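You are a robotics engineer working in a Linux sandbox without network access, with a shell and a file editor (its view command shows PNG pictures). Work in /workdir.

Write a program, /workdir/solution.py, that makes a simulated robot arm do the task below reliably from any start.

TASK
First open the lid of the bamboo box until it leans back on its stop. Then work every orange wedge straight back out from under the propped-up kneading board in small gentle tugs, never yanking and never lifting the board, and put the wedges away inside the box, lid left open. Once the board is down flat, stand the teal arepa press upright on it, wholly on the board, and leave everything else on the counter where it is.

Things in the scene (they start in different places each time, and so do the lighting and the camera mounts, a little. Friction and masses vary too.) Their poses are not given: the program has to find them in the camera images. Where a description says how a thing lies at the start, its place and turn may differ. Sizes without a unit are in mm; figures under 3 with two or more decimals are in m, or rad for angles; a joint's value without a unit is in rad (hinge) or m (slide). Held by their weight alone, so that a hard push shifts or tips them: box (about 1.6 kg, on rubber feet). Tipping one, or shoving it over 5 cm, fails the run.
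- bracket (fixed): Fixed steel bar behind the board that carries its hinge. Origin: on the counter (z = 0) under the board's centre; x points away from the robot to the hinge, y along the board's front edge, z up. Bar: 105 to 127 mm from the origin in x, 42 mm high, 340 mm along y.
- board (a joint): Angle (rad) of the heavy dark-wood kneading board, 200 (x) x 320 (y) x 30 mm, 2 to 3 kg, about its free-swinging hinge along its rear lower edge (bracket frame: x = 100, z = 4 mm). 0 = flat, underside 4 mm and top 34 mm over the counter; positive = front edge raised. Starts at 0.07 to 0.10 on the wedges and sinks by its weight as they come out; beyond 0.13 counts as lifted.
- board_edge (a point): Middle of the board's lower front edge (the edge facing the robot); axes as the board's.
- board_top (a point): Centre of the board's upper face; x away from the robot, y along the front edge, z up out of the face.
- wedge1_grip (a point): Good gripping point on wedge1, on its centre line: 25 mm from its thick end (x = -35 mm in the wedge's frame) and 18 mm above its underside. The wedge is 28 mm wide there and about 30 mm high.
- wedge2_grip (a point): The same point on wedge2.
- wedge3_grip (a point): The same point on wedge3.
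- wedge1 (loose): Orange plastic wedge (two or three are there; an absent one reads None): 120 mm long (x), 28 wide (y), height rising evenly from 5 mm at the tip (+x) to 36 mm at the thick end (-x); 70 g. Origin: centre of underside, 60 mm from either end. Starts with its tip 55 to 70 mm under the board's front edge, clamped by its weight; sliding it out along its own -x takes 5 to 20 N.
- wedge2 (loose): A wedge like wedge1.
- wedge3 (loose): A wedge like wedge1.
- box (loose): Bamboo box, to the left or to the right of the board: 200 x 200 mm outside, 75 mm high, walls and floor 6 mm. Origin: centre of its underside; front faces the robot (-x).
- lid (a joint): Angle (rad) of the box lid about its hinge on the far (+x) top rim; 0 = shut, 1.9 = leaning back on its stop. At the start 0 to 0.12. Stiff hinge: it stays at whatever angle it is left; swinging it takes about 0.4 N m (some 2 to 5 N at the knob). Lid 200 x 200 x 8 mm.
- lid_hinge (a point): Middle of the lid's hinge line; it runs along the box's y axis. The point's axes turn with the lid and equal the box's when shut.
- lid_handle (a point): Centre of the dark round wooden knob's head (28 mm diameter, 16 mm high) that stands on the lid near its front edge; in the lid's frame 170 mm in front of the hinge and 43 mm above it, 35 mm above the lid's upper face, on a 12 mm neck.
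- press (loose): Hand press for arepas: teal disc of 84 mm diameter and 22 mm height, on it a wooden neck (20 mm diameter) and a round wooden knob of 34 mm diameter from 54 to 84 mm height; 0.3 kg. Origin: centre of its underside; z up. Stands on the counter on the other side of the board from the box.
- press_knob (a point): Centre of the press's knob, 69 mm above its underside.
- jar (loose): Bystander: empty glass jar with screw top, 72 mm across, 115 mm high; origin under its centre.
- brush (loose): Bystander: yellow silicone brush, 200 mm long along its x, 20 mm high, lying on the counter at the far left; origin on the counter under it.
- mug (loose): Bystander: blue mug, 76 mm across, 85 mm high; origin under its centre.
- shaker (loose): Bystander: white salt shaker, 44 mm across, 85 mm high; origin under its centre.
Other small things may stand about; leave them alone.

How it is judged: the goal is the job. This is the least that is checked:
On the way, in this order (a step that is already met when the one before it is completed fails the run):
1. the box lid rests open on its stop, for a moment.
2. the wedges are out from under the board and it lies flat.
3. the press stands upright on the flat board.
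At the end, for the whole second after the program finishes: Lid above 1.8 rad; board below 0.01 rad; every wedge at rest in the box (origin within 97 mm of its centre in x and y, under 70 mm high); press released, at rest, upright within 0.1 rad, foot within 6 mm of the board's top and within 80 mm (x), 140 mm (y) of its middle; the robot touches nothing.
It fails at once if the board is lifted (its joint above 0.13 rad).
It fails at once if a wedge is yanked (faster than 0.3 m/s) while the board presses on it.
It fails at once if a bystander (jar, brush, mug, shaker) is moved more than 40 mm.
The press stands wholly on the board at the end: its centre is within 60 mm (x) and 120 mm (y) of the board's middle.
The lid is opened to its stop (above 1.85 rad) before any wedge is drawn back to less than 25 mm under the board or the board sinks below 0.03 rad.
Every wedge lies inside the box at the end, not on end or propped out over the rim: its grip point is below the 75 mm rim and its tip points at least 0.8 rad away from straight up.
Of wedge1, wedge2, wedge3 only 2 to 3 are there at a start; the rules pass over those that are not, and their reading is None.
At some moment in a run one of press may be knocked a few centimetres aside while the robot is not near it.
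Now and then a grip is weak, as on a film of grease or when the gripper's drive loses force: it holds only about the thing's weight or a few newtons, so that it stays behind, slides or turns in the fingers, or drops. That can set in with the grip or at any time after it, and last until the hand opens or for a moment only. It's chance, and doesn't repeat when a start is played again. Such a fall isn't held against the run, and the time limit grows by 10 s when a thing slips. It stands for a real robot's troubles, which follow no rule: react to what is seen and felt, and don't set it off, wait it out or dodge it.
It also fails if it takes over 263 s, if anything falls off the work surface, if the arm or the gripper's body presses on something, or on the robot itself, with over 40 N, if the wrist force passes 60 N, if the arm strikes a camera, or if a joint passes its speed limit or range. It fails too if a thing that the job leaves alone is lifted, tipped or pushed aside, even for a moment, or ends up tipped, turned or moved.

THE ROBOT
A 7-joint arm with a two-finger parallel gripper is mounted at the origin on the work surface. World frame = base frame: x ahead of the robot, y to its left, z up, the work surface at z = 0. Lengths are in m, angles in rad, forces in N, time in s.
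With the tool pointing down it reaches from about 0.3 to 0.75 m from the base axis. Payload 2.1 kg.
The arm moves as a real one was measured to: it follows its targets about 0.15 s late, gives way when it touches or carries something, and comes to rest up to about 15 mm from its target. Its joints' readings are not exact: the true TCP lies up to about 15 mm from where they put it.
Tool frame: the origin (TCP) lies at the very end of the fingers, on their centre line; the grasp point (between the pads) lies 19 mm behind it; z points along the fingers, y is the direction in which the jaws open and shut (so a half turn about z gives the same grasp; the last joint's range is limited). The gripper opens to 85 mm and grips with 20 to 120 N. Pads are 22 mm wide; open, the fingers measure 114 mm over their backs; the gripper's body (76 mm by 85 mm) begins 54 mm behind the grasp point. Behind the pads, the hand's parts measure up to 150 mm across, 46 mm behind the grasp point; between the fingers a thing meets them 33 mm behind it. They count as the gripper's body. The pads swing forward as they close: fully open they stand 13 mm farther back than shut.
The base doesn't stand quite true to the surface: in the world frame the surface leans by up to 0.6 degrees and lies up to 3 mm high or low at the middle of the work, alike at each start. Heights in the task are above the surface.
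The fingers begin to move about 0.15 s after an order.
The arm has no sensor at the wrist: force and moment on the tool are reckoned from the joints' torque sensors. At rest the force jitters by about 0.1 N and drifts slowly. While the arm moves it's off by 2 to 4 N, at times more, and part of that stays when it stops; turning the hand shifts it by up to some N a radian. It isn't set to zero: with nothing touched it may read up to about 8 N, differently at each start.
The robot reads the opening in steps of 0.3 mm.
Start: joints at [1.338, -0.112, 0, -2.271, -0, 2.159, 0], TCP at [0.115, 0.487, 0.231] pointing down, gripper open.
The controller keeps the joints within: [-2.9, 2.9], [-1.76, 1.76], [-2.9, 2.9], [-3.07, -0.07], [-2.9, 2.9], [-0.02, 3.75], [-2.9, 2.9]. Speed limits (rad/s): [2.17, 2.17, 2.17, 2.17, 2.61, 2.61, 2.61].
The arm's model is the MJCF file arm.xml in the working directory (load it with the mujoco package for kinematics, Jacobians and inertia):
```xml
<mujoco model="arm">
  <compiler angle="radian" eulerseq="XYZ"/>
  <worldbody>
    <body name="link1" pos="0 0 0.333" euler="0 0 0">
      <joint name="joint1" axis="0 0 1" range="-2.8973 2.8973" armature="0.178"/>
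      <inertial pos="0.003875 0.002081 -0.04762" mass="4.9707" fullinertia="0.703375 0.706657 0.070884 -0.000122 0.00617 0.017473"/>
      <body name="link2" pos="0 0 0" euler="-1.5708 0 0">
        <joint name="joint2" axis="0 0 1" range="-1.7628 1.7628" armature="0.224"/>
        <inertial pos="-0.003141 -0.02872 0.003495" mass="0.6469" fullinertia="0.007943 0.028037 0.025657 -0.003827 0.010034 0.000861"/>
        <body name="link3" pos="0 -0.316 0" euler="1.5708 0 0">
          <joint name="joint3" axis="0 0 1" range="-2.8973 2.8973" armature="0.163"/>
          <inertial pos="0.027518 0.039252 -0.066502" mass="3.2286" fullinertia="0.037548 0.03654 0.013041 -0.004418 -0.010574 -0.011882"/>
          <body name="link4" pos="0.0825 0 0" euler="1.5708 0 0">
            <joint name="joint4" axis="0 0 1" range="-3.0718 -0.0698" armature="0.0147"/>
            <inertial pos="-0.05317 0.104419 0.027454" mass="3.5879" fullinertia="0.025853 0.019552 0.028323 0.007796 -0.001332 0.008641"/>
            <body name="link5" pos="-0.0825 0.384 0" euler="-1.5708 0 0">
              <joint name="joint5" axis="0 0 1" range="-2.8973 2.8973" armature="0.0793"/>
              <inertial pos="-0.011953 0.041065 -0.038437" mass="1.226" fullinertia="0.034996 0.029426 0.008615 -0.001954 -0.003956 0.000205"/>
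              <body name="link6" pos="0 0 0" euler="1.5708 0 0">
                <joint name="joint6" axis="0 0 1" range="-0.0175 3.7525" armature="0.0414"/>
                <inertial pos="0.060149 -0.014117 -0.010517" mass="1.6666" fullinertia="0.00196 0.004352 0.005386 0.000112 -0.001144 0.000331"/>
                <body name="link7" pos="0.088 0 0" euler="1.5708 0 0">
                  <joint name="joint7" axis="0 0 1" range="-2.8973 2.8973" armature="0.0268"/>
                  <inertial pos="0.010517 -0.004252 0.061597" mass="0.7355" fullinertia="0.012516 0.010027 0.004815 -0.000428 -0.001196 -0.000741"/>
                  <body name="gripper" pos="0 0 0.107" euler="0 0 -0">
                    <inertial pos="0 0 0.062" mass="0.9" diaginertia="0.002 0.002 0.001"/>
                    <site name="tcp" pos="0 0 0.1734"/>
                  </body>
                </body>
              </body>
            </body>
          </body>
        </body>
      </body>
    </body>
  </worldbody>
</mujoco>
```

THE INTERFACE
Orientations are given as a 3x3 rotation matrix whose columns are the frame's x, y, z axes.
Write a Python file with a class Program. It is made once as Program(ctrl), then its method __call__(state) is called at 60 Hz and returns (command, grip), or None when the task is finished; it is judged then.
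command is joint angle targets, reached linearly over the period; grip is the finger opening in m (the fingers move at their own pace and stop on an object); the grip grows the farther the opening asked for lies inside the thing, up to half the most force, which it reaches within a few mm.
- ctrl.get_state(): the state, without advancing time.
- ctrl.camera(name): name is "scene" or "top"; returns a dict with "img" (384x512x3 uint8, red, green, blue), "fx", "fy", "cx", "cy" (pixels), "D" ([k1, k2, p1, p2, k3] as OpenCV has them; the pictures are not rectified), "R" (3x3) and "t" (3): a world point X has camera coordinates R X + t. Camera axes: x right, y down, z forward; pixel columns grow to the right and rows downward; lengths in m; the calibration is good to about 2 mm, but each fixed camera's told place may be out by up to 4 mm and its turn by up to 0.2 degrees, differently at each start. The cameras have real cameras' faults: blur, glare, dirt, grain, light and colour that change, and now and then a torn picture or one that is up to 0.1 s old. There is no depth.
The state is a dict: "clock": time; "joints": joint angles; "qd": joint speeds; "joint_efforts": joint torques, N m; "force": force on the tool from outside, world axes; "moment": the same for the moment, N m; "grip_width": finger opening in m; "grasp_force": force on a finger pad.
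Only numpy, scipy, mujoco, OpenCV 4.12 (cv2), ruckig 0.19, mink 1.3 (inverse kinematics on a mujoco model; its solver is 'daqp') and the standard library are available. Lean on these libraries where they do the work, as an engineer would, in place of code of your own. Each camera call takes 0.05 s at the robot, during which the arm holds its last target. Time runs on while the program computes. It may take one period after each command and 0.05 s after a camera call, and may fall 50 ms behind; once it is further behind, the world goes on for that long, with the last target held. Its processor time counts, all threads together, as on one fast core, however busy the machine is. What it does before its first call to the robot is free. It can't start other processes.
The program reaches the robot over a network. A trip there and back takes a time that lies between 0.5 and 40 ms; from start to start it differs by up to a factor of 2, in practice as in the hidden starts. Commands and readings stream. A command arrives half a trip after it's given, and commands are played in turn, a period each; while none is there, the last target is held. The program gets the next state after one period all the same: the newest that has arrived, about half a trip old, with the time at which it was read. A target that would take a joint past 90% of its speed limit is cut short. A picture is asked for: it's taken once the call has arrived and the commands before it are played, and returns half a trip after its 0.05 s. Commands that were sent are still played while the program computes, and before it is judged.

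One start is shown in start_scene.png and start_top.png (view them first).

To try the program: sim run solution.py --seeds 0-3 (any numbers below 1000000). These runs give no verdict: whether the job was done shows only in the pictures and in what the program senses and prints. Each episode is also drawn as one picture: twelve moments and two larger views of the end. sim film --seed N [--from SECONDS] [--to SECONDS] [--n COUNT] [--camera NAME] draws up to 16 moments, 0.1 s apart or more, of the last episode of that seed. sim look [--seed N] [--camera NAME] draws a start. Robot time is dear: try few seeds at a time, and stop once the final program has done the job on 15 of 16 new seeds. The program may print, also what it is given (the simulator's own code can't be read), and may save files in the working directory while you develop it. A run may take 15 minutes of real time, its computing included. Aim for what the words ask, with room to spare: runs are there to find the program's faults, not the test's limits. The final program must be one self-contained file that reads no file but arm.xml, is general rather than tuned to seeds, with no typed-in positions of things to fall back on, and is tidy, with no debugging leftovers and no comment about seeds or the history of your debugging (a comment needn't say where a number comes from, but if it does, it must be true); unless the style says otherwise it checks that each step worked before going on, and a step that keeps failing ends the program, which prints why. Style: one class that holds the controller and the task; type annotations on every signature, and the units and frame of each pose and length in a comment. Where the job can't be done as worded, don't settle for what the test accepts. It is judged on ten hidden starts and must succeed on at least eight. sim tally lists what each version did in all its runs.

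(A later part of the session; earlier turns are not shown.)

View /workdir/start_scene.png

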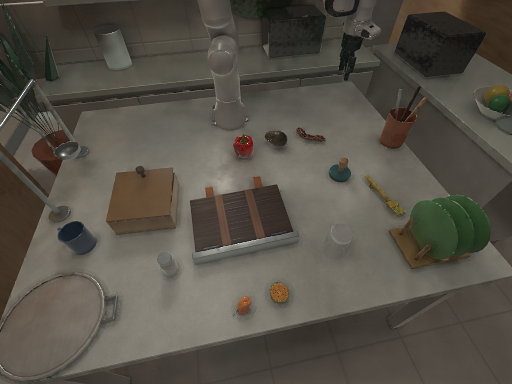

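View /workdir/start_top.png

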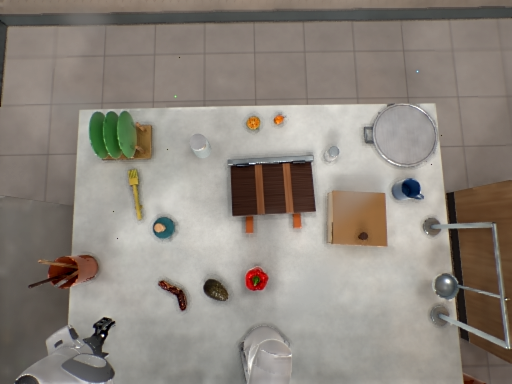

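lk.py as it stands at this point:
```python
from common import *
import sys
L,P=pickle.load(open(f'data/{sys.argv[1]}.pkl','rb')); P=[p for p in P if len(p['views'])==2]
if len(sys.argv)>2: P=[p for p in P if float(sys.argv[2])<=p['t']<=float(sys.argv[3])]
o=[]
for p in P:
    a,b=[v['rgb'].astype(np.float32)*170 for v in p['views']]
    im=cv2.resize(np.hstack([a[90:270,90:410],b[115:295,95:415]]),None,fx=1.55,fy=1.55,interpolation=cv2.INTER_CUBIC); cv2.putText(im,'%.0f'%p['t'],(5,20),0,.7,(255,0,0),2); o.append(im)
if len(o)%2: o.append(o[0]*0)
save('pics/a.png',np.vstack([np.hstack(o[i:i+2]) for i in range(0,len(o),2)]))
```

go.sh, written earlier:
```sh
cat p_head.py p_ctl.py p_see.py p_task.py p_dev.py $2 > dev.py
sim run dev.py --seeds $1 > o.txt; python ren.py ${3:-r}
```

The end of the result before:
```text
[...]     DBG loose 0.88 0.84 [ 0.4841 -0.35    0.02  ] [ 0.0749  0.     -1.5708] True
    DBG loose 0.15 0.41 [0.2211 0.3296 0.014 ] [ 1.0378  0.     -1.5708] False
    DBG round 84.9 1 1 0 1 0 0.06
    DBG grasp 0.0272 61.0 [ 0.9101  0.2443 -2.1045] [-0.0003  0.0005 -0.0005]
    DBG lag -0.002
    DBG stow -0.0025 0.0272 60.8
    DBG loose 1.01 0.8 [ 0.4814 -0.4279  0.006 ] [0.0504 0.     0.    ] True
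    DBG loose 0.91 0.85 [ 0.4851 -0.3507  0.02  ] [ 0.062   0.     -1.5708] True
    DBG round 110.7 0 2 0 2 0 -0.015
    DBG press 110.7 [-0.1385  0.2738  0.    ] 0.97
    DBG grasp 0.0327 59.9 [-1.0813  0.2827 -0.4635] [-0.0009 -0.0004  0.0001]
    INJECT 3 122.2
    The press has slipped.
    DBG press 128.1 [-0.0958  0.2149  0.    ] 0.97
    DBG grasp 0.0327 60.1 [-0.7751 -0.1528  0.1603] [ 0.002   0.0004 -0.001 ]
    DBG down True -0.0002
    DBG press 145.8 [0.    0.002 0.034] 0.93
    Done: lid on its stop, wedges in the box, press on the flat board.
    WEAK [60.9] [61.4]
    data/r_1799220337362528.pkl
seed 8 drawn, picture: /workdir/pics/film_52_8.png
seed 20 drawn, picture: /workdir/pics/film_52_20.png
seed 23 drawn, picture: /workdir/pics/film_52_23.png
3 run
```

```bash
cd /workdir; cat > inj2.py <<'E'

_Dev = Program
class Program(_Dev):
    """Test only: stages a knob slip, a wedge flush with the box and a wedge swung tip down."""
    k = 0; slip = None
    def __call__(s, st):
        r = super().__call__(st)
        if r and s.slip is None and .024 < s.opening < .03 and s.tool[2, 3] > .18: s.slip = st['clock']; print('INJECT knob')
        return (r[0], .05) if r and s.slip and st['clock'] < s.slip + 2.5 else r
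    def stow(s, slot, ahead):
        s.k += 1
        if s.k == 1:
            t = hand(place(s.box, (-.07, -np.sign(s.box[1, 3]) * .165, .008)), heading(s.box))
            yield from s.move(s.raised(.1)); yield from s.move(pose(.1 * UP) @ t); yield from s.feel(t, .06, 8)
            sg = np.sign(s.box[1, 3])
            yield from s.feel(hand(place(s.box, (-.07, -sg * .128, .018)), heading(s.box), roll=sg * .5), .03, 6)
            yield from s.set_fingers(.034); yield from s.feel(s.goal @ pose(-.07 * UP), .05, 20); print('INJECT flush'); return False
        if ahead == .038 and s.k < 50:
            s.k = 50
            yield from s.move(s.raised(.2)); s.opening = .0268; yield from s.wait(.6)
            while s.state['grasp_force'] > 1.3: s.opening += .0004 * PERIOD; yield
            yield from s.wait(.4); yield from s.set_fingers(0); print('INJECT swing', s.state['clock'], s.state['grip_width']); yield from s.look()
        return (yield from super().stow(slot, ahead))
E
sh go.sh 15,2 inj2.py i | grep -v -e 'DBG cal' -e 'DBG propping' -e 'DBG jar' -e 'DBG push'; python lk.py i15 60 250; cp pics/a.png pics/b.png; python lk.py i2 60 250
```

View /workdir/pics/b.png

```text
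seed 15: ran (190.58 s, 5.66 s of it while the program computed)
  peaks (forces smoothed over 0.04 s; joint_speed as a share of its limit): {'wrist_N': 11.76, 'joint_speed': 0.58}
  printed:
    DBG knob 0.0267 0.027166 18.5 [-0.1402 -0.1538 -0.6989]
    INJECT knob
    DBG lid 0.5640000000000001 [0.0018 0.0031 0.0197 0.5814]
    DBG knob 0.0263 0.026587999999999997 16.0 [0.3069 0.4192 0.3006]
    DBG lid 1.294000000000001 [-0.      0.0047 -0.0278  1.2983]
    DBG lid 1.9040000000000017 [-0.0007  0.0021 -0.0062  1.909 ]
    DBG round 61.1 2 0 0 0 0 0.063
    DBG grasp 0.0269 61.4 [-0.3591  0.5218  0.1505] [ 0.0015 -0.0002  0.0012]
    DBG lag -0.002
    INJECT flush
    DBG loose 0.78 0.95 [ 0.4453 -0.2817  0.    ] [-0.0309  0.      0.    ] False
    DBG round 88.5 1 0 1 0 0 0.063
    DBG room -0.0028710610956968197 [-0. -0. -1.]
    Sliding a loose wedge into the open.
    DBG loose 0.86 0.95 [ 0.4389 -0.2301  0.    ] [-0.3256  0.      0.    ] False
    DBG round 102.4 1 0 1 0 0 0.063
    DBG room 0.019416848752292312 [-0.0478 -0.1416 -0.9888]
    Picking up a loose wedge.
    DBG grasp 0.0275 57.4 [ 0.6646  0.8496 -0.0088] [-0.0006  0.      0.0014]
    DBG stow -0.0026 0.0275 57.5
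    DBG loose 0.7 0.85 [ 0.5046 -0.3593  0.006 ] [0.0944 0.     0.    ] True
    DBG round 120.9 1 1 0 1 0 0.063
    DBG grasp 0.0272 60.1 [ 0.2072 -0.6016  0.3364] [-0.0001  0.0001 -0.0002]
    DBG lag -0.002
    INJECT swing 142.5667 0.0
    A wedge has dropped or caught on the way.
    DBG loose 1.06 0.97 [ 0.4315 -0.0038  0.    ] [-0.3167  0.      0.    ] False
    DBG loose 0.7 0.86 [ 0.5045 -0.3592  0.006 ] [0.0983 0.     0.    ] True
    DBG round 146.5 0 1 1 1 0 -0.021
    DBG room 0.05619015671014453 [-0. -0. -1.]
    Picking up a loose wedge.
    DBG grasp 0.0266 61.3 [ 1.5319 -0.163  -1.0294] [ 0.0011 -0.0002  0.0014]
    DBG stow -0.0025 0.0266 61.3
    DBG loose 0.7 0.86 [ 0.5045 -0.3594  0.006 ] [0.1038 0.     0.    ] True
    DBG loose 0.67 0.81 [ 0.4923 -0.4544  0.006 ] [0.0364 0.     0.    ] True
    DBG round 166.6 0 2 0 2 0 -0.021
    DBG press 166.6 [-0.0767  0.3635  0.    ] 0.92
    DBG grasp 0.0327 59.9 [ 0.4215 -0.7179 -0.3428] [-0.0001 -0.0009  0.0008]
    DBG down True -0.003
    DBG press 188.7 [ 0.0024 -0.      0.034 ] 0.93
    Done: lid on its stop, wedges in the box, press on the flat board.
    WEAK [] []
    data/r_1799220609229484.pkl
seed 2: ran (186.82 s, 5.75 s of it while the program computed)
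  peaks (forces smoothed over 0.04 s; joint_speed as a share of its limit): {'wrist_N': 13.5, 'joint_speed': 0.55}
  printed:
    DBG knob 0.0267 0.027166 18.4 [0.5306 0.1567 0.8331]
    INJECT knob
    DBG lid 0.55 [-0.0001  0.0004 -0.0107  0.5483]
    DBG knob 0.0267 0.027166 18.7 [-0.8087 -1.0666 -0.8517]
    DBG lid 1.2240000000000009 [-0.0006 -0.0007 -0.0089  1.2269]
    DBG lid 1.8980000000000017 [-0.003   0.0015 -0.0171  1.9096]
    DBG round 59.7 2 0 0 0 0 0.078
    DBG grasp 0.0269 61.2 [-0.771   0.2689 -2.8398] [-0.001   0.0001  0.0004]
    DBG lag -0.002
    INJECT flush
    DBG loose 0.99 0.96 [0.3982 0.2276 0.    ] [0.127 0.    0.   ] False
    DBG round 88.0 1 0 1 0 0 0.075
    DBG room -0.002946227077228039 [ 0. -0. -1.]
    Sliding a loose wedge into the open.
    DBG loose 1.12 0.97 [0.3879 0.1767 0.    ] [0.432 0.    0.   ] False
    DBG round 101.9 1 0 1 0 0 0.075
    DBG room 0.017976155663749438 [-0.0626  0.1357 -0.9888]
    Picking up a loose wedge.
    DBG grasp 0.0277 12.9 [-1.2197  0.0374  0.0394] [-0.0002  0.0001  0.0023]
    DBG stow -0.0026 0.0277 12.7
    DBG loose 1.05 0.8 [0.4307 0.405  0.006 ] [0.1088 0.     0.    ] True
    DBG round 121.3 1 1 0 1 0 0.075
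    DBG grasp 0.0269 60.7 [ 1.7799  0.8811 -1.7797] [0.0005 0.0009 0.0007]
    DBG lag 0.0
    INJECT swing 141.1333 0.0
    A wedge has dropped or caught on the way.
    DBG loose 1.15 0.97 [ 0.3842 -0.0004  0.    ] [0.1664 0.     0.    ] False
    DBG loose 1.1 0.8 [0.4307 0.4049 0.006 ] [0.0889 0.     0.    ] True
    DBG round 145.0 0 1 1 1 0 -0.009
    DBG room 0.053258067542695124 [ 0. -0. -1.]
    Picking up a loose wedge.
    DBG grasp 0.0269 59.5 [-0.2651  1.2251 -0.808 ] [ 0.0002 -0.0002  0.0012]
    DBG stow -0.0028 0.0269 59.5
    DBG loose 1.03 0.81 [0.4316 0.4051 0.006 ] [0.1059 0.     0.    ] True
    DBG loose 1.01 0.89 [0.4396 0.3121 0.006 ] [0.1072 0.     0.    ] True
    DBG round 164.1 0 2 0 2 0 -0.012
    DBG press 164.1 [-0.0169 -0.2616  0.    ] 0.96
    DBG grasp 0.0327 59.9 [ 0.0419 -0.555   0.9228] [-0.0004  0.0006  0.0007]
    DBG down True 0.0022
    DBG press 184.9 [ 0.0069 -0.0013  0.034 ] 0.94
    Done: lid on its stop, wedges in the box, press on the flat board.
    WEAK [109.4] [116.1]
    data/r_1799220608683479.pkl
seed 2 drawn, picture: /workdir/pics/film_54_2.png
seed 15 drawn, picture: /workdir/pics/film_54_15.png
2 run
```

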